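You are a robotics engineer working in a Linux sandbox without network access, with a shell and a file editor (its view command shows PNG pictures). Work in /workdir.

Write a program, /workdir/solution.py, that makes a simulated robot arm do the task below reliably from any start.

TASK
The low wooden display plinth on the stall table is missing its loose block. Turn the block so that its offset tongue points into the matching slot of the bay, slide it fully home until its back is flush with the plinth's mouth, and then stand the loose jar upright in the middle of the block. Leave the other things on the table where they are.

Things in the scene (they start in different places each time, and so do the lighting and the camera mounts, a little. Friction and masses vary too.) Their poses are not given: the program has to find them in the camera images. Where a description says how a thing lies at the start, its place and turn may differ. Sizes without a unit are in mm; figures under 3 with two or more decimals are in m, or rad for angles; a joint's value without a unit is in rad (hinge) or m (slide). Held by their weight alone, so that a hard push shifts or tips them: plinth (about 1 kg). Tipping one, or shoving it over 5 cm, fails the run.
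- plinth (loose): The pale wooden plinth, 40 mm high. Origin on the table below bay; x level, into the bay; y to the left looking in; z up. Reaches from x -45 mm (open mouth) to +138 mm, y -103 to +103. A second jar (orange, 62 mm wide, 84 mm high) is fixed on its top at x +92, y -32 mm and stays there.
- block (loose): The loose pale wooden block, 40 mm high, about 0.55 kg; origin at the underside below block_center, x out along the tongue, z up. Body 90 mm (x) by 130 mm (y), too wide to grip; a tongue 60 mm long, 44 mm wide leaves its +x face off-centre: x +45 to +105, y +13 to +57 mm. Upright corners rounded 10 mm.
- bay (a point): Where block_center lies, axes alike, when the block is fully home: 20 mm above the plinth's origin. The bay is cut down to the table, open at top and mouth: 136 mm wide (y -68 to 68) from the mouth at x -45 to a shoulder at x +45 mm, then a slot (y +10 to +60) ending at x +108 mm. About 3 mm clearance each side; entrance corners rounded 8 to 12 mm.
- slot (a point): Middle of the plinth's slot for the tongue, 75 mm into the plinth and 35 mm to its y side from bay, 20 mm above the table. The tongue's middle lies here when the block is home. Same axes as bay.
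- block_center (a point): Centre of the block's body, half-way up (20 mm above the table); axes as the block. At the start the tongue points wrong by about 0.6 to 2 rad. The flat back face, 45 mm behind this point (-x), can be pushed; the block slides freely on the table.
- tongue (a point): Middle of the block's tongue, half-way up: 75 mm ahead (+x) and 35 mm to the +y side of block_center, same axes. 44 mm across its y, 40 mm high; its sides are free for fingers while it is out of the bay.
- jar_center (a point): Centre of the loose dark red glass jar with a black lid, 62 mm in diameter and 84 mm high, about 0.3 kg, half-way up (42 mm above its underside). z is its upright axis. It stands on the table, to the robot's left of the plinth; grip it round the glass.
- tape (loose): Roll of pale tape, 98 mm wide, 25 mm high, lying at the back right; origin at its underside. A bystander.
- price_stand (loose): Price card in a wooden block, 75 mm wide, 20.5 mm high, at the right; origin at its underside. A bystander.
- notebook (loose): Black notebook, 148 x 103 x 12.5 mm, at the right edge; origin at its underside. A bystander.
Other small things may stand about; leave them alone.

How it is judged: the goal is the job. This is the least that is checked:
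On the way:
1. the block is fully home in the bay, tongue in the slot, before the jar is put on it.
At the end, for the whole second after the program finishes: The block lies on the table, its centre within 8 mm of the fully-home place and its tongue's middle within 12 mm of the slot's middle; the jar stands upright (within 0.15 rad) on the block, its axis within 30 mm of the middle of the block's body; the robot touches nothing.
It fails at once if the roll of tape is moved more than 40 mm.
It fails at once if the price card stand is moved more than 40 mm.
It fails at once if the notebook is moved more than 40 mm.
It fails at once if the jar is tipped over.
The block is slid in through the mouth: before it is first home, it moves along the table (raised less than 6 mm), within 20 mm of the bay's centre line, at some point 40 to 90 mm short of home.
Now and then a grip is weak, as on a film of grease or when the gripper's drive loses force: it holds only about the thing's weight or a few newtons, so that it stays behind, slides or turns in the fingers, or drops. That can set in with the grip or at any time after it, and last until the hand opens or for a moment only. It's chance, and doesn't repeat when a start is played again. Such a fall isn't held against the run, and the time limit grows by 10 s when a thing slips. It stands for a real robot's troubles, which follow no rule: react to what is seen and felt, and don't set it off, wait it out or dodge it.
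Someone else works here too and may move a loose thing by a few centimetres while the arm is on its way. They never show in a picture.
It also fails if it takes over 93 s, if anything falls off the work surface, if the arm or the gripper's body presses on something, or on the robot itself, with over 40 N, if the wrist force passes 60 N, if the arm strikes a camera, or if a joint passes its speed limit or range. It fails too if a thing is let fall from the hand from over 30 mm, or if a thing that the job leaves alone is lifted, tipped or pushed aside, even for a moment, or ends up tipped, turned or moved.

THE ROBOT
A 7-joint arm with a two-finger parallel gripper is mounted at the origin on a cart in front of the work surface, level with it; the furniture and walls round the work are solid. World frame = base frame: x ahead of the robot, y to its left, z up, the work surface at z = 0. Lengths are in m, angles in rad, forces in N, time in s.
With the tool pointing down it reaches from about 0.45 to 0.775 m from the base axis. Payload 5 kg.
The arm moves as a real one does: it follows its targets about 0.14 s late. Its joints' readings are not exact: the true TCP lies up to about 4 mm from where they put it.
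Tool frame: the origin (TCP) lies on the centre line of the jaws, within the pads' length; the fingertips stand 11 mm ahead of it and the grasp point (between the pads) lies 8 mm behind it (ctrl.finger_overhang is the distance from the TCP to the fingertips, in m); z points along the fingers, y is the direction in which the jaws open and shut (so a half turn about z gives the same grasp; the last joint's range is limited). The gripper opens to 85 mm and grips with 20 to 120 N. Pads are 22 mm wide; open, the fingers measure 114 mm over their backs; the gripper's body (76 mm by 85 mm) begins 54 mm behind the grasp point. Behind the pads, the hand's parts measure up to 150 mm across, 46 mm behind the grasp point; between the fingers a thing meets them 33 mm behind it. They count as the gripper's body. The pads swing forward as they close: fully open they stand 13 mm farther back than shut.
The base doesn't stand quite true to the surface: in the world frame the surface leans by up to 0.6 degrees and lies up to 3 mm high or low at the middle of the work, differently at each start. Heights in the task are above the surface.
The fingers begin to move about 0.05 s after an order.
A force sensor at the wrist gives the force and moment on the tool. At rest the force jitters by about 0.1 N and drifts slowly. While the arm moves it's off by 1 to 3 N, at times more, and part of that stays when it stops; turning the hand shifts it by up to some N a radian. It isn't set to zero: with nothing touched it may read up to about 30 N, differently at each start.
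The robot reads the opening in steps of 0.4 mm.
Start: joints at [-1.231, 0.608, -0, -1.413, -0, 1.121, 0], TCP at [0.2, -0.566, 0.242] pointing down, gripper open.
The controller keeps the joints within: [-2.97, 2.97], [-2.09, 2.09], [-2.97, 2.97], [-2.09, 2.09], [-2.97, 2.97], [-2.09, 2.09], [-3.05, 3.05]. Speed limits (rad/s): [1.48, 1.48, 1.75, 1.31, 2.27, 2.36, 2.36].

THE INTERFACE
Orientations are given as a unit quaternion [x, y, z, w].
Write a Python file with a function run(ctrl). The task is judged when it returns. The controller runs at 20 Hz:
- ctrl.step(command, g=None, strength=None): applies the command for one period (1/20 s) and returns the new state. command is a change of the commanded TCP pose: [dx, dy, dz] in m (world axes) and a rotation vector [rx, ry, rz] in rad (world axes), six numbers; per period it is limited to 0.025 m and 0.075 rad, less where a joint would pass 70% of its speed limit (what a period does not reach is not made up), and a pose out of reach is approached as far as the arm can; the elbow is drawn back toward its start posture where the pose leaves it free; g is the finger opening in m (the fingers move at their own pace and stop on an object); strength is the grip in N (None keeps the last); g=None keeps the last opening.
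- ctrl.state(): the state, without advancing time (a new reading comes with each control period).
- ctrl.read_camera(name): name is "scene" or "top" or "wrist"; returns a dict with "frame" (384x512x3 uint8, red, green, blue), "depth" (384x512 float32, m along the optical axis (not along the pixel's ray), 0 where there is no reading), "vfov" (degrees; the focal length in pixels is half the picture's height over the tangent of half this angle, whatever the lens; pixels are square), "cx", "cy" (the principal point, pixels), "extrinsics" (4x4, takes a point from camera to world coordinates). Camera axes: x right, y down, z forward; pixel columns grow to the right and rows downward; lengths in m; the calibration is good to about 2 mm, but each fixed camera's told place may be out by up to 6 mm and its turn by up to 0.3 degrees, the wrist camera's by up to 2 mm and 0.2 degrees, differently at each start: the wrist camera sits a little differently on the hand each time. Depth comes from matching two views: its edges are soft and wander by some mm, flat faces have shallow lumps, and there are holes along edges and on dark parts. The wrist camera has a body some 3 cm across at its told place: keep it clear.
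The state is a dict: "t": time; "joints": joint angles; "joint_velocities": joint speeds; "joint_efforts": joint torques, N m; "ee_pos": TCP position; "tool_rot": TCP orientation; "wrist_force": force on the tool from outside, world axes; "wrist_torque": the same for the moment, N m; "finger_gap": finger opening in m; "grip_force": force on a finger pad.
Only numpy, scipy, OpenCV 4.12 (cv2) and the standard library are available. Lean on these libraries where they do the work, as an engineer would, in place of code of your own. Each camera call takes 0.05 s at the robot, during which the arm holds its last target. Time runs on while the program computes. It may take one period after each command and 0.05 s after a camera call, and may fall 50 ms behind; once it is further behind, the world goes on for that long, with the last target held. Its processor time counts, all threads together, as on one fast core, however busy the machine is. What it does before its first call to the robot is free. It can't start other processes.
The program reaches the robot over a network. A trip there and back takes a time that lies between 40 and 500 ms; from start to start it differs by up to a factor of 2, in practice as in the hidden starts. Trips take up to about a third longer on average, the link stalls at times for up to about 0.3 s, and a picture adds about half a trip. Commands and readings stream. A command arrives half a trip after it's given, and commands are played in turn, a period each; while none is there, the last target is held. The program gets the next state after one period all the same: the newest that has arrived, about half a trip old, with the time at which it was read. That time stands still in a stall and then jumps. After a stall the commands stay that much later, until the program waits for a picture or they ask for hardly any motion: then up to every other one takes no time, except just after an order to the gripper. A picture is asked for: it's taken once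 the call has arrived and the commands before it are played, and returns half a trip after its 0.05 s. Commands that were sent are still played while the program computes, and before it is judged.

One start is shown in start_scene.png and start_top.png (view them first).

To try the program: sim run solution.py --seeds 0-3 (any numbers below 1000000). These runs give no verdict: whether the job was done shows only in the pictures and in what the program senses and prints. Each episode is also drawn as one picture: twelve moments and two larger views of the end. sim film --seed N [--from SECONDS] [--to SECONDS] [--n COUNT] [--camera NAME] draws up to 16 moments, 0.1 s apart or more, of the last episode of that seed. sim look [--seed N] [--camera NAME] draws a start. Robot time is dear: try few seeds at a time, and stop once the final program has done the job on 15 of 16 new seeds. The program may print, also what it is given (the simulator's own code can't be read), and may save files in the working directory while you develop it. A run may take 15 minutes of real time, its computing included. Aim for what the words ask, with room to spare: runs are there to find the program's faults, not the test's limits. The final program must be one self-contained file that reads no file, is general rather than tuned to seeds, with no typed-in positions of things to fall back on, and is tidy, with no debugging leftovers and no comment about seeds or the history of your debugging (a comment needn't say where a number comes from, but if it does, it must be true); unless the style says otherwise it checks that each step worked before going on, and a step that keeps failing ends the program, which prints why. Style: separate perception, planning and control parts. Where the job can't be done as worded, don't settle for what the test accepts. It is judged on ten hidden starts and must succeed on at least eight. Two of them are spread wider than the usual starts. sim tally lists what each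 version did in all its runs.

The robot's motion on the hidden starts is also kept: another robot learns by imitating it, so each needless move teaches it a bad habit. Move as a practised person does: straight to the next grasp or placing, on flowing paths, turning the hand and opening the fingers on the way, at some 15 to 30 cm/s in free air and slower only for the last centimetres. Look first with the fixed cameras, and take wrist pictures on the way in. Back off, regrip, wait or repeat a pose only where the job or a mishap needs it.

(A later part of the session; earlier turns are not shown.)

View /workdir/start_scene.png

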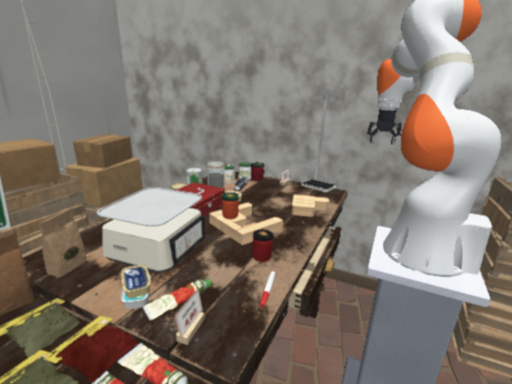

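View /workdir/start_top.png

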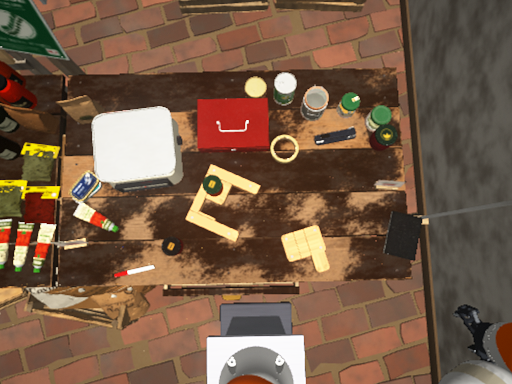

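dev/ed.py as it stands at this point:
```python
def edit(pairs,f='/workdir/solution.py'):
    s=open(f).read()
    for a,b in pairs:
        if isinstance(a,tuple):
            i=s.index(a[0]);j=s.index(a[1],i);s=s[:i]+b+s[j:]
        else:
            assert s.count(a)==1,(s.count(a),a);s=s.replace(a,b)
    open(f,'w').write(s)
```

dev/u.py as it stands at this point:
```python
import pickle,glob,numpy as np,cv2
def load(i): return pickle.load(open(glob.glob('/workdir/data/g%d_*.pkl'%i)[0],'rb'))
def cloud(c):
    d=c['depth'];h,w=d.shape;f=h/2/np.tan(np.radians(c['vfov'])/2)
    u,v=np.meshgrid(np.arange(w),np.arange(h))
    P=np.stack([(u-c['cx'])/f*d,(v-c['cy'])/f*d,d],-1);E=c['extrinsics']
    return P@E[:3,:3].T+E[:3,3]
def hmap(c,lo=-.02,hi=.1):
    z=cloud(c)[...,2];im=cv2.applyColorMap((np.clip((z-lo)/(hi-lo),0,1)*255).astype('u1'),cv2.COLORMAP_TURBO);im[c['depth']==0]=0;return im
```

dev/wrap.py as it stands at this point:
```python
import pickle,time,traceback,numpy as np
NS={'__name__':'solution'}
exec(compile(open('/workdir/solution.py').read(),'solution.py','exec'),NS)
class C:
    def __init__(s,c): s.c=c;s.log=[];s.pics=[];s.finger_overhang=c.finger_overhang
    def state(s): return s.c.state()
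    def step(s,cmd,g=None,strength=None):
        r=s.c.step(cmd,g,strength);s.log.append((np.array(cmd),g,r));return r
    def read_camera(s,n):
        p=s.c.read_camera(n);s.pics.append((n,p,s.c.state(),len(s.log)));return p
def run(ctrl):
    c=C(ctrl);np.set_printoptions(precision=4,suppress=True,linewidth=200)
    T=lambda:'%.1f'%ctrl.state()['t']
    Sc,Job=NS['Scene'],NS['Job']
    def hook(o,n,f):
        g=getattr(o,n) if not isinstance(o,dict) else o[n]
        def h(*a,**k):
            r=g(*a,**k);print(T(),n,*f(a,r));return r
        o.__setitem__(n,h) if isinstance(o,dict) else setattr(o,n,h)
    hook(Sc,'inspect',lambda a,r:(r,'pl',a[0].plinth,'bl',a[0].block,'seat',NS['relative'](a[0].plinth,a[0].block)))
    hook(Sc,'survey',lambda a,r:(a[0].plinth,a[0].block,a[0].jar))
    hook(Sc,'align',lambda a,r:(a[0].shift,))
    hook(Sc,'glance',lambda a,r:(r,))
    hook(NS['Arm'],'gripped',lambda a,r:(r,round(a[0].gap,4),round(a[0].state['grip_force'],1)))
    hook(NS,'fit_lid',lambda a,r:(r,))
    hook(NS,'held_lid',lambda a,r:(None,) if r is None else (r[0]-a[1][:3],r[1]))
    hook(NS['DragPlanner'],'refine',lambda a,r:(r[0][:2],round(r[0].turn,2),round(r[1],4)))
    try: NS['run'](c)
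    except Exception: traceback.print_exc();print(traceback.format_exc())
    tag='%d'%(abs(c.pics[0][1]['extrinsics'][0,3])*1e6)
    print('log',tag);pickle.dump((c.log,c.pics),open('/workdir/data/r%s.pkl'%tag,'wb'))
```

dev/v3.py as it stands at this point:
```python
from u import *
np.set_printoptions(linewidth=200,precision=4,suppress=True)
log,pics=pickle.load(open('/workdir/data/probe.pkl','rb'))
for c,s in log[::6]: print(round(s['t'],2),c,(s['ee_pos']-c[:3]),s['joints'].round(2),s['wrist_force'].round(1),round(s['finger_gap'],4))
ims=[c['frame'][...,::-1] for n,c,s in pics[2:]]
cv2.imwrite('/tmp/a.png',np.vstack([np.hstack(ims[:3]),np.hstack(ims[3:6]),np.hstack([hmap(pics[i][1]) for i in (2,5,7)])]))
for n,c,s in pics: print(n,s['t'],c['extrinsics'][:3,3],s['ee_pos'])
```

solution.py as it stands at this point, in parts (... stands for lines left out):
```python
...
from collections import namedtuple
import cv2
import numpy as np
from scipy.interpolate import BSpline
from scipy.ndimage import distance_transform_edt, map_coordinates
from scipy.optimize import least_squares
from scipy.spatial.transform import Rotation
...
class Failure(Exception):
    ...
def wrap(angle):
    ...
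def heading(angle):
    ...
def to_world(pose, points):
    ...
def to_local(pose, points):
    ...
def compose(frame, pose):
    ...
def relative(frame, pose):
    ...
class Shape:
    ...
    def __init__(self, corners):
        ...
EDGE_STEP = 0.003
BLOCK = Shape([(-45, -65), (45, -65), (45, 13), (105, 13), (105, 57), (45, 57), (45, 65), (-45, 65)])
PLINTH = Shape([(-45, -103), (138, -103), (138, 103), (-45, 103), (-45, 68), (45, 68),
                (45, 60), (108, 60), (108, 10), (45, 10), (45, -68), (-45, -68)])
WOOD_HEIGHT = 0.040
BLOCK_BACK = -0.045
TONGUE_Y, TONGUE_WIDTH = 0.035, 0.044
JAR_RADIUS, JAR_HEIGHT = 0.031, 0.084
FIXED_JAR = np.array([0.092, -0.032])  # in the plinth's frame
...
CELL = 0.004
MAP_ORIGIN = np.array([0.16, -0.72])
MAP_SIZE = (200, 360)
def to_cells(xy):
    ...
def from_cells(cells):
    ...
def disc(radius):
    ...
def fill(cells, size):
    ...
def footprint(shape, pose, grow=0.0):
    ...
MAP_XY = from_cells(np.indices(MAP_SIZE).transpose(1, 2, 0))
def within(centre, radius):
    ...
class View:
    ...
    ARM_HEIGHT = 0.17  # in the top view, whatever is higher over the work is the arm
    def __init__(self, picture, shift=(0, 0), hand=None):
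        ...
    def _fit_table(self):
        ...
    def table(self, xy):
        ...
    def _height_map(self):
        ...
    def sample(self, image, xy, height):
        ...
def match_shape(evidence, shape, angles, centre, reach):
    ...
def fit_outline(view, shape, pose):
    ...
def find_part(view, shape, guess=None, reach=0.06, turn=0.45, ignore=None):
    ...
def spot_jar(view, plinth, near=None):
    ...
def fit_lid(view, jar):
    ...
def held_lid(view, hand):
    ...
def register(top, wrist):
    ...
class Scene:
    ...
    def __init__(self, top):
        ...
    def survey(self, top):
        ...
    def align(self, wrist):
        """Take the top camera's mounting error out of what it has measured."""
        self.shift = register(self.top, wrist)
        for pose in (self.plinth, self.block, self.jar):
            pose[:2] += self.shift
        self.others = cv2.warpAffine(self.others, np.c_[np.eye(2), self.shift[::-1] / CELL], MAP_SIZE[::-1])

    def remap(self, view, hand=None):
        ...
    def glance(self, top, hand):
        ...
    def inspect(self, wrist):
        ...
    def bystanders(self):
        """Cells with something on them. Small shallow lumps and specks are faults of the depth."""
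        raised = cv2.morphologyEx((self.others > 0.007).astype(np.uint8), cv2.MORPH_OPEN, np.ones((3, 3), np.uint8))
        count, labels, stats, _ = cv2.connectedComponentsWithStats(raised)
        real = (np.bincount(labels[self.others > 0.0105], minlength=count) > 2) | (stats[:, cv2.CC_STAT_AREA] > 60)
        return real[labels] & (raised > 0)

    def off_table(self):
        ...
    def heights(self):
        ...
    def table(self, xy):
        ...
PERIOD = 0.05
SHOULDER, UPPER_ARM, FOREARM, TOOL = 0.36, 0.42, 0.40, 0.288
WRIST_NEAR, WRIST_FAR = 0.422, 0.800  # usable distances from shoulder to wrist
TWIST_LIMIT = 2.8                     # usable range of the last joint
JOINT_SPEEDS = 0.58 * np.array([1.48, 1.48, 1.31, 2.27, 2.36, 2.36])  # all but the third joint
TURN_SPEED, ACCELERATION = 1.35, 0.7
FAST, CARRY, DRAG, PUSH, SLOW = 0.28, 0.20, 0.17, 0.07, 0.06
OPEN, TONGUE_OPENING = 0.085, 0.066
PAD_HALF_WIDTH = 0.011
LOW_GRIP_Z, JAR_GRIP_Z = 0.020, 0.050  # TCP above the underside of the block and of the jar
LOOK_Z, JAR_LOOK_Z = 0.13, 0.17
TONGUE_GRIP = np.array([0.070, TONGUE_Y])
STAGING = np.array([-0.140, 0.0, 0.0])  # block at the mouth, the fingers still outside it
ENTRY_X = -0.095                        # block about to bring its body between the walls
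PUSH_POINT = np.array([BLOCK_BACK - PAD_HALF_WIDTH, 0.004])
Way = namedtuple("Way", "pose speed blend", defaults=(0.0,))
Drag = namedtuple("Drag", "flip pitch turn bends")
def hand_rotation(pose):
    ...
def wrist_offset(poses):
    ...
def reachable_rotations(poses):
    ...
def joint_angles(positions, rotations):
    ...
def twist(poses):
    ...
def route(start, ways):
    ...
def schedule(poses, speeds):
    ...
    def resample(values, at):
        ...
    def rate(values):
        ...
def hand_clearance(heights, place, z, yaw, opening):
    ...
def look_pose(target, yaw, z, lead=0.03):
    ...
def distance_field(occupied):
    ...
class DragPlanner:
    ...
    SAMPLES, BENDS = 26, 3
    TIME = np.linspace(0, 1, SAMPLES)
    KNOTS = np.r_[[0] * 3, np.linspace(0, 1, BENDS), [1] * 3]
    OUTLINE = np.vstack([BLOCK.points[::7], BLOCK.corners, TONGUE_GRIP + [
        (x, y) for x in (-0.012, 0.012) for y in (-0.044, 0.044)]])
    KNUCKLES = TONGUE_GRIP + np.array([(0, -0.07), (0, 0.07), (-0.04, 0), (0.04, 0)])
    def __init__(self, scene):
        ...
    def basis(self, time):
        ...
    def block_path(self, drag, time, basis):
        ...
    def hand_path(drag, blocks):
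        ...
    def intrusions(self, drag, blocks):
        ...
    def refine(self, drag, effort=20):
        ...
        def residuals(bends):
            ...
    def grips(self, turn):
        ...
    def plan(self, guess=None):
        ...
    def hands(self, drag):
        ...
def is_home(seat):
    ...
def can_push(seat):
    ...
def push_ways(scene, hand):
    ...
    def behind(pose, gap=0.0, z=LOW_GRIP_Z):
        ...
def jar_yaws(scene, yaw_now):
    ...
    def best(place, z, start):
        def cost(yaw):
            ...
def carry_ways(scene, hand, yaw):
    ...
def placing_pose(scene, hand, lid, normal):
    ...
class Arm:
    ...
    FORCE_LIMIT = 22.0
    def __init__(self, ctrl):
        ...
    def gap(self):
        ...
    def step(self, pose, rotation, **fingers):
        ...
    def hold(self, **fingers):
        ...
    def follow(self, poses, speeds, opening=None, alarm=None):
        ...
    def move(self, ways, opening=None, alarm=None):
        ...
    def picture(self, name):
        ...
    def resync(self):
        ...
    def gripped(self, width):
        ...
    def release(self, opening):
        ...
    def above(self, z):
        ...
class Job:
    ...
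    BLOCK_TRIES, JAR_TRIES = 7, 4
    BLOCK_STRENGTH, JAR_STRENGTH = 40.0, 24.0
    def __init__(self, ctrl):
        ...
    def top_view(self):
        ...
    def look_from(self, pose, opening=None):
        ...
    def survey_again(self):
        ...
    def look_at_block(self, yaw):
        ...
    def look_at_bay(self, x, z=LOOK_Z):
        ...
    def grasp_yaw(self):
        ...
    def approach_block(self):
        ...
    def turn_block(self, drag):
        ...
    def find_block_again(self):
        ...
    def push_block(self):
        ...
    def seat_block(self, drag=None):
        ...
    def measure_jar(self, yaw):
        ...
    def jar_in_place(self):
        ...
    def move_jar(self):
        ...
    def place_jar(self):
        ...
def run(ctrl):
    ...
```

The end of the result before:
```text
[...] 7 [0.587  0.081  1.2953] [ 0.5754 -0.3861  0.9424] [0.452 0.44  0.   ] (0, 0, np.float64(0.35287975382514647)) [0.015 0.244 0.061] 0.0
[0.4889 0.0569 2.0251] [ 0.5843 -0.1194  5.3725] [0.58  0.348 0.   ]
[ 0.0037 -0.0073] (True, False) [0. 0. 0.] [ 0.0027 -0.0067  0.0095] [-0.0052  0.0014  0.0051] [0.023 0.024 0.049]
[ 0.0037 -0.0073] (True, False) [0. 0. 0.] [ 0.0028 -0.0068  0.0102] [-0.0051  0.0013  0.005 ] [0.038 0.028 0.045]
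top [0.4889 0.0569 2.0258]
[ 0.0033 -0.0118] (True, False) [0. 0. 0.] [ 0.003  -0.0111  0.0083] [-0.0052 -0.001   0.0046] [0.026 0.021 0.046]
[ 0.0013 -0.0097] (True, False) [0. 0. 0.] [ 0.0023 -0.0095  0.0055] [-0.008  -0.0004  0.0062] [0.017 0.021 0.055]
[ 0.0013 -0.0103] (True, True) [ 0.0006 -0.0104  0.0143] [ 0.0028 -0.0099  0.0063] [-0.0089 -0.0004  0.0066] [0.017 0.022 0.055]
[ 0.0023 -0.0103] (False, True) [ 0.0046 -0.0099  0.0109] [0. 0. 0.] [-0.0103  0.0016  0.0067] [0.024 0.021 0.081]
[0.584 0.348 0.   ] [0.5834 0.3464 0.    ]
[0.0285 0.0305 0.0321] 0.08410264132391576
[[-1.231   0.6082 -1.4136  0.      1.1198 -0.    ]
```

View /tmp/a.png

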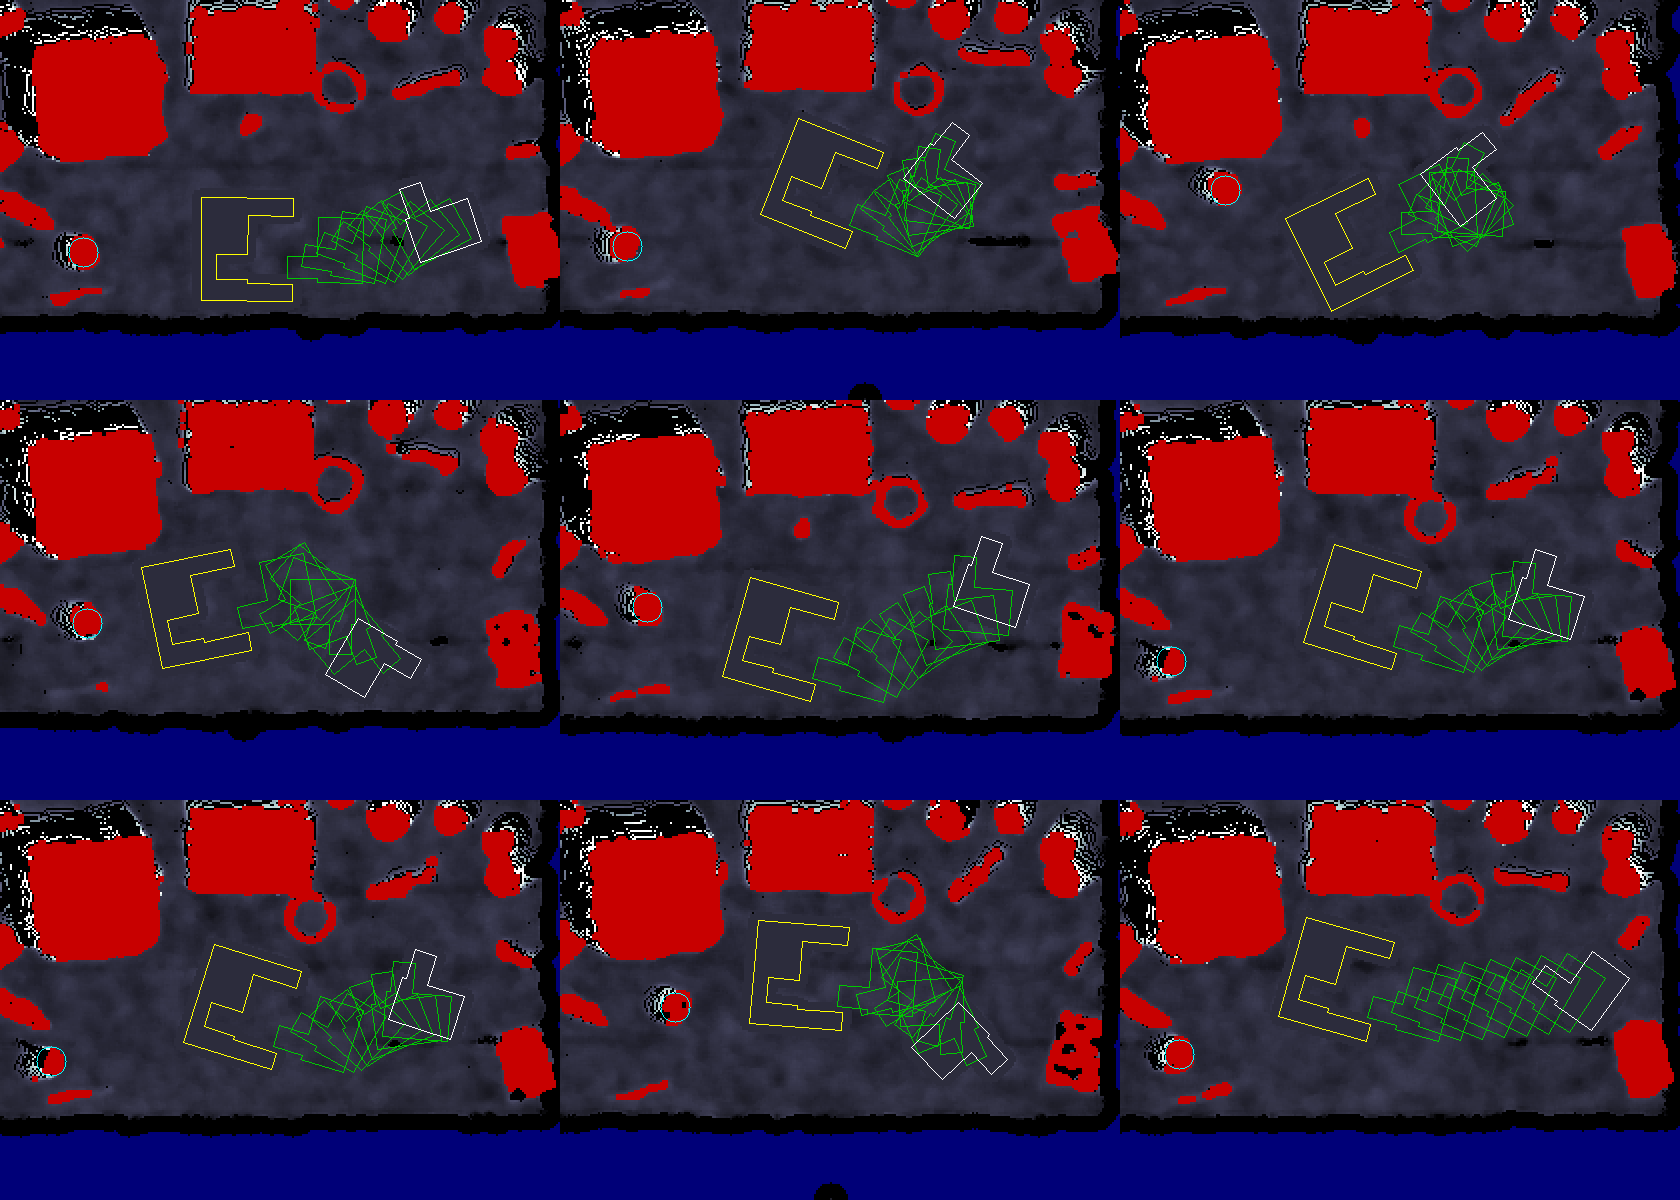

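```bash
cd /workdir/dev; python3 - <<'E'
from ed import edit
edit([
('''        self.others = cv2.warpAffine(self.others, np.c_[np.eye(2), self.shift[::-1] / CELL], MAP_SIZE[::-1])''',
'''        self.others = np.roll(self.others, np.rint(self.shift / CELL).astype(int), (0, 1))'''),
('''        raised = cv2.morphologyEx((self.others > 0.007).astype(np.uint8), cv2.MORPH_OPEN, np.ones((3, 3), np.uint8))
''','''        square = np.ones((3, 3), np.uint8)
        raised = (self.others > 0.007).astype(np.uint8)
        raised |= cv2.morphologyEx(raised, cv2.MORPH_CLOSE, square) & (self.others < -0.03)
        raised = cv2.morphologyEx(raised, cv2.MORPH_OPEN, square)
'''),
])
E
cd ..; sim run dev/wrap.py --seeds 0-1
```

```text
seed 0: ran (27.78 s, 0.55 s of it while the program computed)
  peaks (forces smoothed over 0.04 s; joint_speed as a share of its limit): {'wrist_N': 18.9, 'joint_speed': 0.51}
  printed:
    0.3 survey [ 0.5738 -0.0097  1.1949] [ 0.5961 -0.2071  5.6203] [0.468 0.424 0.   ]
    0.3 refine (0, 0) 1.86 0.0
    3.1 align [-0.0033 -0.0013]
    3.1 inspect (True, False) pl [ 0.5705 -0.0109  1.1949] bl [ 0.5919 -0.2083  5.6314] seat [-0.1757 -0.0923 -1.8466]
    4.7 glance False
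    4.7 refine (0, 0) 1.86 0.0
    4.8 gripped True 0.0435 42.7
    8.0 inspect (True, True) pl [ 0.5685 -0.0123  1.2091] bl [ 0.5197 -0.1418  1.1873] seat [-0.1384 -0.0002 -0.0218]
    12.4 inspect (True, True) pl [ 0.5623 -0.0312  1.2103] bl [ 0.5674 -0.0124  1.2089] seat [ 0.0194  0.0018 -0.0014]
    14.8 fit_lid [0.461  0.4286 0.    ]
    16.3 glance True
    16.4 gripped True 0.0628 22.9
    the jar is not in the fingers
    18.8 fit_lid [0.455  0.4277 0.    ]
    19.3 fit_lid [0.4547 0.4278 0.    ]
    20.8 glance False
    21.0 gripped True 0.0624 23.1
    24.4 held_lid [-0.0004 -0.001   0.033 ] [-0.0165 -0.013   0.9998]
    26.4 fit_lid [0.5736 0.009  0.04  ]
    26.4 inspect (True, True) pl [ 0.5699 -0.0122  1.2099] bl [ 0.568  -0.0124  1.2094] seat [-0.0009  0.0017 -0.0005]
    done: the block is home and the jar stands on it
    log 446411
seed 1: ran (23.65 s, 0.39 s of it while the program computed)
  peaks (forces smoothed over 0.04 s; joint_speed as a share of its limit): {'wrist_N': 14.35, 'joint_speed': 0.53}
  printed:
    0.3 survey [0.4889 0.0569 2.0251] [ 0.5843 -0.1194  5.3725] [0.58  0.348 0.   ]
    0.3 refine (0, 0) 2.94 0.0
    3.2 align [ 0.0047 -0.0073]
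    3.3 inspect (True, False) pl [0.4936 0.0497 2.0251] bl [ 0.5891 -0.126   5.3794] seat [-0.1998 -0.0086 -2.9289]
    4.9 glance False
    5.0 refine (0, 0) 2.94 0.0
    5.1 gripped True 0.0435 41.5
    9.1 inspect (True, True) pl [0.4904 0.0458 2.0385] bl [ 0.5542 -0.0778  2.0274] seat [-0.1391 -0.0013 -0.0111]
    13.6 inspect (True, True) pl [0.4912 0.0461 2.0391] bl [0.4898 0.0448 2.0393] seat [-0.0005  0.0018  0.0001]
    15.7 fit_lid [0.5838 0.3468 0.    ]
    17.4 glance False
    17.5 gripped True 0.0632 23.8
    20.2 held_lid [0.0028 0.0042 0.0325] [-0.0225  0.0096  0.9997]
    22.2 fit_lid [0.4839 0.0424 0.04  ]
    22.3 inspect (True, True) pl [0.4898 0.0492 2.0428] bl [0.4887 0.0475 2.0381] seat [-0.001   0.0018 -0.0047]
    done: the block is home and the jar stands on it
    log 457161
seed 0 drawn, picture: /workdir/pics/film_11_0.png
seed 1 drawn, picture: /workdir/pics/film_11_1.png
2 run
```

View /workdir/pics/film_11_0.png

```bash
cd /workdir/dev; cat > v4.py <<'E'
import sys
from u import *
np.set_printoptions(linewidth=200,precision=4,suppress=True)
log,pics=pickle.load(open('/workdir/data/r%s.pkl'%sys.argv[1],'rb'))
ims=[c['frame'][...,::-1].copy() for n,c,s,k in pics[1:]]
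for im,p in zip(ims,pics[1:]): cv2.putText(im,'%.1f'%p[2]['t'],(5,25),0,.8,(0,255,0),2)
while len(ims)%4: ims.append(0*ims[0])
cv2.imwrite('/tmp/a.png',np.vstack([np.hstack(ims[i:i+4]) for i in range(0,len(ims),4)]))
f0=log[0][2]['wrist_force']
if len(sys.argv)>2:
  for c,g,s in [l for l in log if float(sys.argv[2])<l[2]['t']<float(sys.argv[3])][::int(sys.argv[4])]: print('%.2f'%s['t'],s['ee_pos'],(s['wrist_force']-f0).round(1),round(s['finger_gap'],4),round(s['grip_force'],1),g)
E
python3 v4.py 446411 4.3 27 2
```

View /tmp/a.png

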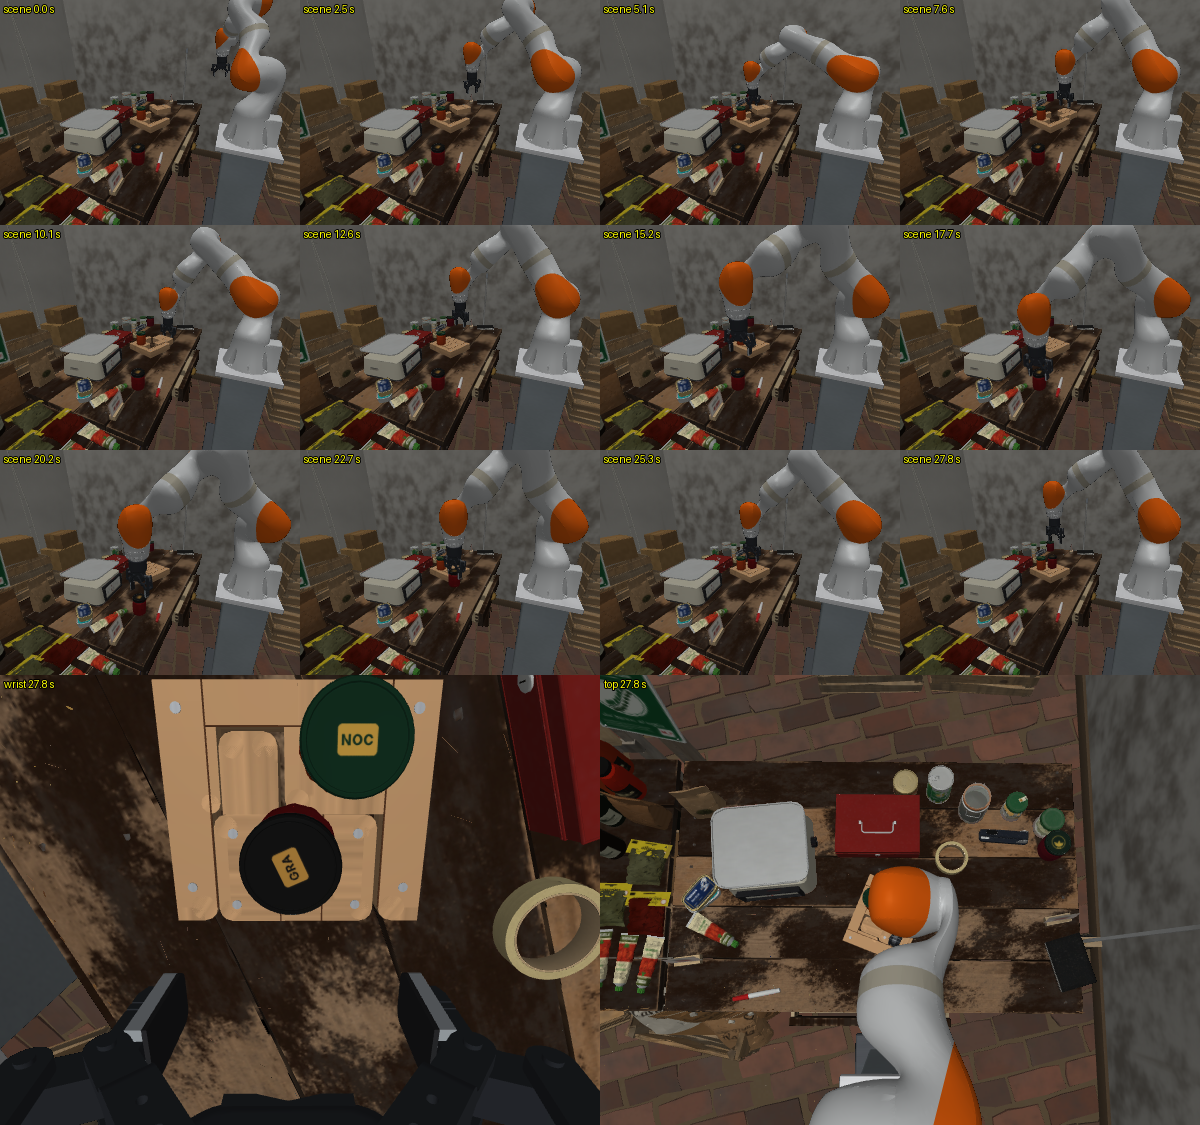

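```text
4.34 [ 0.6686 -0.2229  0.0412] [-1.3 -0.2 -1.1] 0.066 0.0 0.066
4.43 [ 0.6687 -0.2229  0.0348] [-0.9  0.3 -0.2] 0.066 0.0 0.0
4.77 [ 0.669 -0.223  0.025] [-2.1 -0.1  9. ] 0.0435 42.9 None
4.88 [ 0.669 -0.223  0.025] [-3.7  0.5 11.3] 0.0435 42.7 None
4.97 [ 0.669 -0.223  0.025] [-3.9  0.5 11.5] 0.0435 42.8 None
5.08 [ 0.6689 -0.2229  0.025 ] [ 1.9 -2.   5.8] 0.0435 42.2 None
5.17 [ 0.6672 -0.2211  0.0251] [ 0.9 -1.9 -1.9] 0.0435 41.4 None
5.28 [ 0.6619 -0.216   0.0255] [ 0.7 -1.2 -5.8] 0.0435 41.3 None
5.38 [ 0.6546 -0.2087  0.0258] [-0.4 -0.4 -6.4] 0.0435 41.4 None
5.48 [ 0.6436 -0.1974  0.026 ] [-1.2 -1.1 -6.5] 0.0435 41.4 None
5.58 [ 0.6324 -0.186   0.0262] [-1.9 -0.4 -6. ] 0.0435 41.4 None
5.68 [ 0.6211 -0.1744  0.0265] [-1.  -0.1 -5.8] 0.0435 41.4 None
5.78 [ 0.6097 -0.1628  0.0267] [-1.  -1.7 -5.7] 0.0435 41.4 None
5.87 [ 0.6002 -0.153   0.0268] [-1.3 -1.7 -6.2] 0.0435 41.4 None
5.98 [ 0.5868 -0.1394  0.0271] [-0.9 -0.4 -5.9] 0.0435 41.4 None
6.08 [ 0.5754 -0.1277  0.0273] [-1.7 -0.5 -6.8] 0.0435 41.4 None
6.18 [ 0.564  -0.116   0.0275] [-1.9 -1.6 -5.8] 0.0435 41.4 None
6.28 [ 0.5526 -0.1044  0.0277] [-2.6 -1.8 -6.2] 0.0435 41.4 None
6.38 [ 0.5411 -0.0926  0.0279] [-1.8 -2.  -6.3] 0.0435 41.4 None
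6.48 [ 0.5302 -0.0815  0.0281] [-2.7 -1.8 -6.5] 0.0435 41.4 None
6.58 [ 0.522  -0.0731  0.0282] [-2.6 -1.2 -6.3] 0.0435 41.4 0.066
6.67 [ 0.5161 -0.0671  0.0284] [-2.1 -1.1 -6.3] 0.0435 41.4 0.066
6.78 [ 0.5132 -0.0642  0.0285] [-2.  -1.9  0.2] 0.0506 0.0 0.066
6.88 [ 0.5125 -0.0634  0.0286] [-1.4 -1.7  0.2] 0.0648 0.0 None
6.97 [ 0.5123 -0.0632  0.0286] [-1.5 -1.8 -0.2] 0.066 0.0 None
7.08 [ 0.5122 -0.0632  0.0301] [-1.4 -1.9 -0.9] 0.066 0.0 None
7.18 [ 0.5121 -0.0632  0.0367] [-1.4 -1.6 -1.2] 0.066 0.0 None
7.28 [ 0.5122 -0.0633  0.0494] [-1.2 -2.2 -2. ] 0.066 0.0 None
7.38 [ 0.5123 -0.0634  0.0667] [-1.  -1.6 -0.6] 0.066 0.0 None
7.48 [ 0.5129 -0.0651  0.0887] [-1.5 -0.7  0.7] 0.066 0.0 None
7.58 [ 0.5138 -0.0701  0.1038] [-1.2 -0.7  0.2] 0.066 0.0 None
7.68 [ 0.5159 -0.081   0.1166] [-2.1 -1.3  1. ] 0.066 0.0 None
8.09 [ 0.5208 -0.1092  0.1298] [-1.2 -1.8  0.2] 0.066 0.0 0.066
8.19 [ 0.5208 -0.1094  0.13  ] [-1.2 -1.8  0.1] 0.066 0.0 0.066
8.28 [ 0.5207 -0.11    0.1298] [-1.1 -1.3  0.3] 0.066 0.0 0.066
8.39 [ 0.5194 -0.1142  0.1281] [-1.2 -0.9  0.8] 0.066 0.0 0.066
8.48 [ 0.5168 -0.1223  0.1247] [-1.  -1.   0.9] 0.066 0.0 0.066
8.59 [ 0.5118 -0.1382  0.118 ] [-0.9 -0.8 -0.1] 0.066 0.0 0.066
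8.69 [ 0.5054 -0.1583  0.1096] [-1.5 -2.3  0.2] 0.066 0.0 0.066
8.78 [ 0.4995 -0.1763  0.1006] [-0.5 -3.   0.5] 0.066 0.0 0.066
8.89 [ 0.4943 -0.1922  0.0877] [-2.  -3.7  0.5] 0.066 0.0 0.066
8.99 [ 0.4913 -0.201   0.0731] [-1.9 -3.6  0.8] 0.066 0.0 0.066
9.09 [ 0.4901 -0.2046  0.0585] [-2.  -3.1  0.2] 0.066 0.0 0.066
9.18 [ 0.4899 -0.2054  0.0467] [-1.5 -2.4 -0.2] 0.066 0.0 0.066
9.29 [ 0.4902 -0.2041  0.0329] [-1.1 -2.9 -1.6] 0.066 0.0 0.066
9.38 [ 0.4916 -0.2005  0.0271] [-1.6 -2.6 -1.1] 0.066 0.0 0.066
9.45 [ 0.4932 -0.1967  0.0254] [-1.5 -2.4 -0.2] 0.066 0.0 0.066
9.59 [ 0.4973 -0.1865  0.0245] [-1.1 -4.4  2.3] 0.066 1.1 0.066
9.69 [ 0.5005 -0.1788  0.0245] [-1.9 -4.6  2.2] 0.066 1.1 0.066
9.79 [ 0.5037 -0.1708  0.0245] [-2.4 -4.   2.4] 0.066 1.1 0.066
9.89 [ 0.507  -0.1625  0.0246] [-2.8 -4.4  2.5] 0.066 1.1 0.066
9.99 [ 0.5103 -0.1542  0.0246] [-2.7 -3.6  1.8] 0.066 1.1 0.066
10.09 [ 0.5135 -0.1459  0.0246] [-1.7 -3.9  2.3] 0.066 1.1 0.066
10.19 [ 0.5168 -0.1376  0.0247] [-2.3 -3.5  2.2] 0.066 1.1 0.066
10.29 [ 0.5199 -0.1297  0.0248] [-1.9 -4.   2.2] 0.066 1.0 0.066
10.39 [ 0.5227 -0.1225  0.0248] [-2.  -3.6  1.5] 0.066 1.0 0.066
10.49 [ 0.5252 -0.1158  0.0248] [-1.9 -4.3  1.8] 0.066 1.1 0.066
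10.58 [ 0.5275 -0.1098  0.0249] [-2.1 -4.2  2.2] 0.066 1.1 0.066
10.68 [ 0.5299 -0.1034  0.0249] [-1.6 -4.2  2.4] 0.066 1.0 0.066
10.78 [ 0.5323 -0.0969  0.025 ] [-2.6 -4.4  2. ] 0.066 1.0 0.066
10.88 [ 0.5345 -0.091   0.025 ] [-2.4 -4.2  1.7] 0.066 1.0 0.066
10.99 [ 0.5374 -0.0835  0.025 ] [-1.9 -4.1  1.4] 0.066 1.0 0.066
11.09 [ 0.5397 -0.0774  0.025 ] [-1.8 -4.   1.3] 0.066 0.9 0.066
11.18 [ 0.5413 -0.0733  0.0251] [-2.2 -3.6  1.1] 0.066 1.0 0.066
11.29 [ 0.5427 -0.0694  0.0251] [-2.5 -4.2  1.5] 0.066 1.0 0.066
11.39 [ 0.5439 -0.0662  0.0251] [-2.  -3.7  1.6] 0.066 1.0 None
11.48 [ 0.5447 -0.064   0.0252] [-1.7 -3.4 -0.3] 0.066 0.8 None
11.58 [ 0.545  -0.0628  0.0265] [-1.7 -2.8 -2.4] 0.066 0.6 None
11.68 [ 0.5451 -0.0625  0.0317] [-1.7 -3.7 -2.1] 0.066 0.6 None
11.79 [ 0.5451 -0.0625  0.0439] [-2.  -3.3 -2.5] 0.066 0.5 None
11.88 [ 0.5453 -0.0624  0.0599] [-1.5 -2.9 -1.9] 0.066 0.0 None
11.99 [ 0.5455 -0.0624  0.0845] [-1.1 -2.  -0.5] 0.066 0.0 None
12.08 [ 0.5456 -0.0622  0.106 ] [-0.8 -1.9  0.7] 0.066 0.0 None
12.18 [ 0.545  -0.0612  0.1256] [-0.8 -2.3  1.3] 0.066 0.0 None
12.59 [ 0.5416 -0.0556  0.1498] [-1.1 -1.8 -0.1] 0.066 0.0 0.085
12.68 [ 0.5415 -0.0555  0.1499] [-1.1 -2.4 -0.1] 0.0675 0.0 0.085
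12.78 [ 0.5411 -0.0536  0.1501] [-1.1 -2.8 -0. ] 0.0806 0.0 0.085
12.89 [ 0.5398 -0.0461  0.1504] [-1.3 -3.7 -0.2] 0.0849 0.0 0.085
12.98 [ 0.5378 -0.034   0.1509] [-1. -4.  0.] 0.0849 0.0 0.085
13.09 [ 0.5342 -0.0126  0.1519] [-0.8 -3.  -0.5] 0.0849 0.0 0.085
13.18 [0.5303 0.0102 0.1529] [-1.1 -2.3  0.3] 0.0849 0.0 0.085
13.29 [0.5254 0.0391 0.1542] [-0.9 -2.3 -0.8] 0.0849 0.0 0.085
13.38 [0.5211 0.0639 0.1554] [-1.  -2.4 -0.5] 0.0849 0.0 0.085
13.48 [0.5163 0.0911 0.1565] [-2.1 -1.6 -0.1] 0.0849 0.0 0.085
13.59 [0.5112 0.1201 0.1578] [-1.  -2.1 -0.8] 0.0849 0.0 0.085
13.69 [0.5066 0.1461 0.159 ] [-0.9 -2.  -0.1] 0.0849 0.0 0.085
13.78 [0.5023 0.1707 0.1601] [-1.3 -2.6  0.5] 0.0849 0.0 0.085
13.89 [0.4972 0.2001 0.1614] [-1.4 -2.7 -0.3] 0.0849 0.0 0.085
13.99 [0.4924 0.2273 0.1626] [-2.  -2.   1.2] 0.0849 0.0 0.085
14.09 [0.4877 0.2546 0.1639] [-2.1 -1.9  0.8] 0.0849 0.0 0.085
14.19 [0.4829 0.2819 0.1651] [-1.3 -2.2 -0.3] 0.0849 0.0 0.085
14.28 [0.4785 0.3069 0.1661] [-0.7 -2.5  0.1] 0.0849 0.0 0.085
14.39 [0.4734 0.3358 0.1675] [-0.9 -2.1 -0.1] 0.0849 0.0 0.085
14.49 [0.4692 0.3588 0.1685] [-1.3 -0.7  0.4] 0.0849 0.0 0.085
14.88 [0.463  0.3923 0.17  ] [-0.9 -2.4 -0.1] 0.0849 0.0 None
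14.98 [0.4629 0.3928 0.17  ] [-1.1 -2.4 -0.1] 0.0849 0.0 None
15.07 [0.463  0.3931 0.1696] [-1.1 -2.8  0.5] 0.0849 0.0 None
15.18 [0.4628 0.3959 0.1668] [-1.1 -3.   0.9] 0.0849 0.0 None
15.28 [0.4626 0.4023 0.1603] [-0.8 -3.4  0.7] 0.0849 0.0 None
15.38 [0.4621 0.4125 0.1489] [-0.7 -2.9  1.2] 0.0849 0.0 None
15.48 [0.4614 0.4224 0.132 ] [-1.5 -1.3  0.5] 0.0849 0.0 None
15.58 [0.4611 0.4268 0.1166] [-0.9 -2.2 -0.6] 0.0849 0.0 None
15.68 [0.461  0.4282 0.1036] [-0.4 -2.1 -0.3] 0.0849 0.0 None
15.78 [0.461  0.4285 0.0924] [-0.9 -1.9 -0.2] 0.0849 0.0 None
15.88 [0.461  0.4286 0.0809] [-0.7 -2.1 -0.9] 0.0849 0.0 None
15.98 [0.4609 0.4286 0.0716] [-1.  -2.1 -0.3] 0.0849 0.0 None
16.32 [0.461  0.4286 0.0584] [-0.6 -2.1  0.8] 0.0648 0.6 None
16.40 [0.4612 0.4287 0.0586] [-3.5 -5.1 16.9] 0.0628 22.9 None
16.52 [0.4612 0.4288 0.0586] [-3.6 -5.2 18.6] 0.0628 23.1 None
16.62 [0.4612 0.4288 0.0586] [-3.6 -5.3 18.6] 0.0628 23.1 None
16.72 [0.4611 0.4287 0.0591] [-0.7 -1.7 -3.1] 0.0624 26.7 None
16.82 [0.4608 0.4284 0.0632] [-0.7 -1.9 -4.1] 0.0624 26.8 None
16.93 [0.4608 0.4284 0.0737] [-0.6 -2.6 -4.9] 0.0624 26.8 None
17.01 [0.4609 0.4283 0.0865] [-0.8 -2.5 -2.5] 0.0624 26.8 None
17.12 [0.4607 0.4254 0.1028] [-1.6 -1.3 -0.7] 0.0624 26.9 None
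17.23 [0.4609 0.4237 0.1082] [-0.9 -3.8 -0.4] 0.0624 26.9 None
17.32 [0.461  0.4263 0.1028] [-1.4 -1.9 -1. ] 0.0624 26.9 None
17.43 [0.461  0.4281 0.0879] [-1.4 -1.8 -3.3] 0.0624 26.9 0.085
17.52 [0.4609 0.4284 0.0743] [-0.9 -1.5 -5. ] 0.0624 26.8 0.085
17.62 [0.4608 0.4284 0.0637] [-1.3 -2.  -2.4] 0.0652 0.0 0.085
17.73 [0.4608 0.4285 0.0604] [-1.4 -1.9 -0.6] 0.0786 0.0 0.085
17.82 [0.4609 0.4286 0.0596] [-1.1 -1.9 -0. ] 0.0849 0.0 0.085
17.92 [0.4609 0.4286 0.0601] [-1.  -1.8 -0.6] 0.0849 0.0 0.085
18.01 [0.4609 0.4285 0.0635] [-1.1 -2.1 -1.5] 0.0849 0.0 0.085
18.12 [0.4609 0.4285 0.0752] [-1.2 -2.2 -1.9] 0.0849 0.0 0.085
18.23 [0.4609 0.4286 0.0926] [-1.5 -3.3 -1.6] 0.0849 0.0 0.085
18.32 [0.4611 0.4284 0.1154] [-0.5 -1.8  1. ] 0.0849 0.0 0.085
18.43 [0.461  0.426  0.1369] [-1.6 -1.1  1.7] 0.0849 0.0 0.085
18.52 [0.4606 0.4196 0.1525] [-1.1 -1.6  1.2] 0.0849 0.0 0.085
18.96 [0.4592 0.3978 0.1699] [-0.6 -2.6 -0.1] 0.0849 0.0 0.085
19.05 [0.459  0.3977 0.17  ] [-0.4 -2.6 -0.2] 0.0849 0.0 0.085
19.45 [0.4532 0.3978 0.17  ] [-1.2 -2.3 -0.2] 0.0849 0.0 None
19.55 [0.4531 0.3979 0.1699] [-1.  -2.4 -0.1] 0.0849 0.0 None
19.65 [0.4533 0.3988 0.1687] [-1.  -2.3  1. ] 0.0849 0.0 None
19.74 [0.4535 0.4017 0.1652] [-1.6 -2.9  0.8] 0.0849 0.0 None
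19.85 [0.4539 0.4085 0.1567] [-1.6 -3.4  0.4] 0.0849 0.0 None
19.94 [0.4543 0.4162 0.1457] [-1.6 -2.3  0.5] 0.0849 0.0 None
20.05 [0.4545 0.4235 0.1295] [-1.4 -1.9 -0.8] 0.0849 0.0 None
20.15 [0.4546 0.4267 0.1149] [-1.1 -2.3  0. ] 0.0849 0.0 None
20.25 [0.4547 0.4276 0.1023] [-1.4 -1.9 -0.2] 0.0849 0.0 None
20.35 [0.4548 0.4278 0.0903] [-1.7 -2.2 -0.2] 0.0849 0.0 None
20.44 [0.4547 0.4278 0.0801] [-1.3 -1.6 -0.4] 0.0849 0.0 None
20.55 [0.4547 0.4278 0.0712] [-1.2 -2.2 -0.5] 0.0849 0.0 None
20.88 [0.4547 0.4278 0.0582] [-1.6 -2.5  1.1] 0.066 0.8 None
20.98 [0.4549 0.4279 0.0584] [-2.8 -4.7 14.7] 0.0624 23.1 None
21.09 [0.4549 0.428  0.0584] [-2.9 -5.  16. ] 0.0624 23.2 None
21.18 [0.4549 0.428  0.0584] [-3.4 -4.4 15.3] 0.0624 23.1 None
21.29 [0.4546 0.4278 0.0596] [-1.6 -1.5 -4.6] 0.062 26.9 None
21.39 [0.4545 0.4277 0.0658] [-1.5 -1.9 -4.8] 0.062 26.9 None
21.49 [0.4545 0.4277 0.0785] [-1.8 -1.9 -4.2] 0.062 26.9 None
21.59 [0.4546 0.427  0.094 ] [-1.4 -0.8 -2.4] 0.062 26.9 None
21.69 [0.4544 0.4228 0.1063] [-1.8 -0.5 -1.5] 0.062 26.9 None
21.79 [0.4538 0.4137 0.1136] [-1.4  0.3 -1.4] 0.062 26.9 None
21.89 [0.4529 0.3985 0.1164] [-1.  -1.8 -2.7] 0.062 26.9 None
21.99 [0.4519 0.3798 0.1171] [-1.4 -1.8 -2.4] 0.062 26.9 None
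22.07 [0.4511 0.3635 0.1173] [-1.3 -2.2 -2.5] 0.062 26.9 None
22.15 [0.4506 0.3486 0.1174] [-1.2 -1.7 -3.4] 0.062 26.9 None
22.15 [0.4506 0.3486 0.1174] [-1.2 -1.7 -3.4] 0.062 26.9 None
22.39 [0.4497 0.304  0.1174] [-1.5 -4.5 -3.3] 0.062 26.9 None
22.49 [0.4495 0.2974 0.1174] [-1.9  0.8 -3.1] 0.062 26.9 None
22.59 [0.4497 0.2846 0.1174] [-2.2 -0.6 -2.5] 0.062 26.9 None
22.69 [0.4503 0.2664 0.1174] [-1.5 -1.7 -2.3] 0.062 26.9 None
22.78 [0.4512 0.2485 0.1174] [-1.7 -2.2 -3.6] 0.062 26.9 None
22.88 [0.4525 0.2287 0.1174] [-1.  -1.3 -2.9] 0.062 26.9 None
22.98 [0.4544 0.2089 0.1174] [-2.8 -1.6 -3.4] 0.062 26.9 None
23.09 [0.457  0.1874 0.1174] [-2.2 -1.9 -2.9] 0.062 26.9 None
23.18 [0.4596 0.171  0.1174] [-2.7 -1.5 -3.5] 0.062 26.9 None
23.29 [0.4641 0.1482 0.1174] [-1.5 -1.6 -2.5] 0.062 26.9 None
23.39 [0.469  0.1288 0.1174] [-1.6 -1.8 -2.8] 0.062 26.9 None
23.48 [0.4739 0.113  0.1174] [-1.6 -2.3 -3.2] 0.062 26.9 None
23.59 [0.4823 0.0913 0.1174] [-0.5 -1.7 -2.7] 0.062 26.9 None
23.69 [0.4911 0.0735 0.1174] [-3.4 -2.6 -2.5] 0.062 26.9 None
23.79 [0.5019 0.0568 0.1174] [-1.2 -1.6 -2.5] 0.062 26.9 None
23.88 [0.5135 0.0428 0.1174] [-1.7 -2.4 -3.1] 0.062 26.9 None
23.99 [0.5297 0.0287 0.1174] [-2.  -2.8 -3.1] 0.062 26.9 None
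24.47 [0.5754 0.0082 0.1173] [-1.5 -2.2 -2.9] 0.062 26.9 None
24.56 [0.5759 0.0081 0.1173] [-1.6 -1.7 -2.5] 0.062 26.9 None
24.68 [0.5761 0.0081 0.1154] [-1.9 -1.8 -2.1] 0.062 26.9 None
24.77 [0.5761 0.0082 0.1115] [-1.8 -2.1 -2.8] 0.062 26.9 None
24.88 [0.5761 0.0084 0.106 ] [-1.7 -1.6 -3.1] 0.062 26.9 None
24.98 [0.5762 0.0085 0.1019] [-1.3 -2.1 -3.3] 0.062 26.9 0.085
25.07 [0.5761 0.0085 0.0992] [-1.1 -1.9 -3.4] 0.062 26.9 0.085
25.18 [0.5762 0.0085 0.0975] [-1.3 -2.  -0.3] 0.0703 0.0 0.085
25.27 [0.5763 0.0085 0.0971] [-1.4 -2.   0. ] 0.0833 0.0 0.085
25.37 [0.5762 0.0085 0.0971] [-1.5 -2.  -0.3] 0.0849 0.0 0.085
25.47 [0.5762 0.0085 0.0986] [-1.2 -1.9 -1. ] 0.0849 0.0 0.085
25.57 [0.5761 0.0085 0.1051] [-0.8 -2.3 -1.7] 0.0849 0.0 0.085
25.67 [0.5762 0.0085 0.1153] [-2.  -2.  -1.3] 0.0849 0.0 0.085
25.77 [0.5763 0.0085 0.1341] [-1.8 -1.6 -0.9] 0.0849 0.0 0.085
25.87 [0.5764 0.0083 0.1545] [-0.6 -1.8  0.2] 0.0849 0.0 0.085
25.98 [0.5756 0.006  0.177 ] [-1.7 -0.9  1.5] 0.0849 0.0 0.085
26.07 [0.5735 0.0005 0.1922] [-1.  -1.5  1.4] 0.0849 0.0 0.085
```

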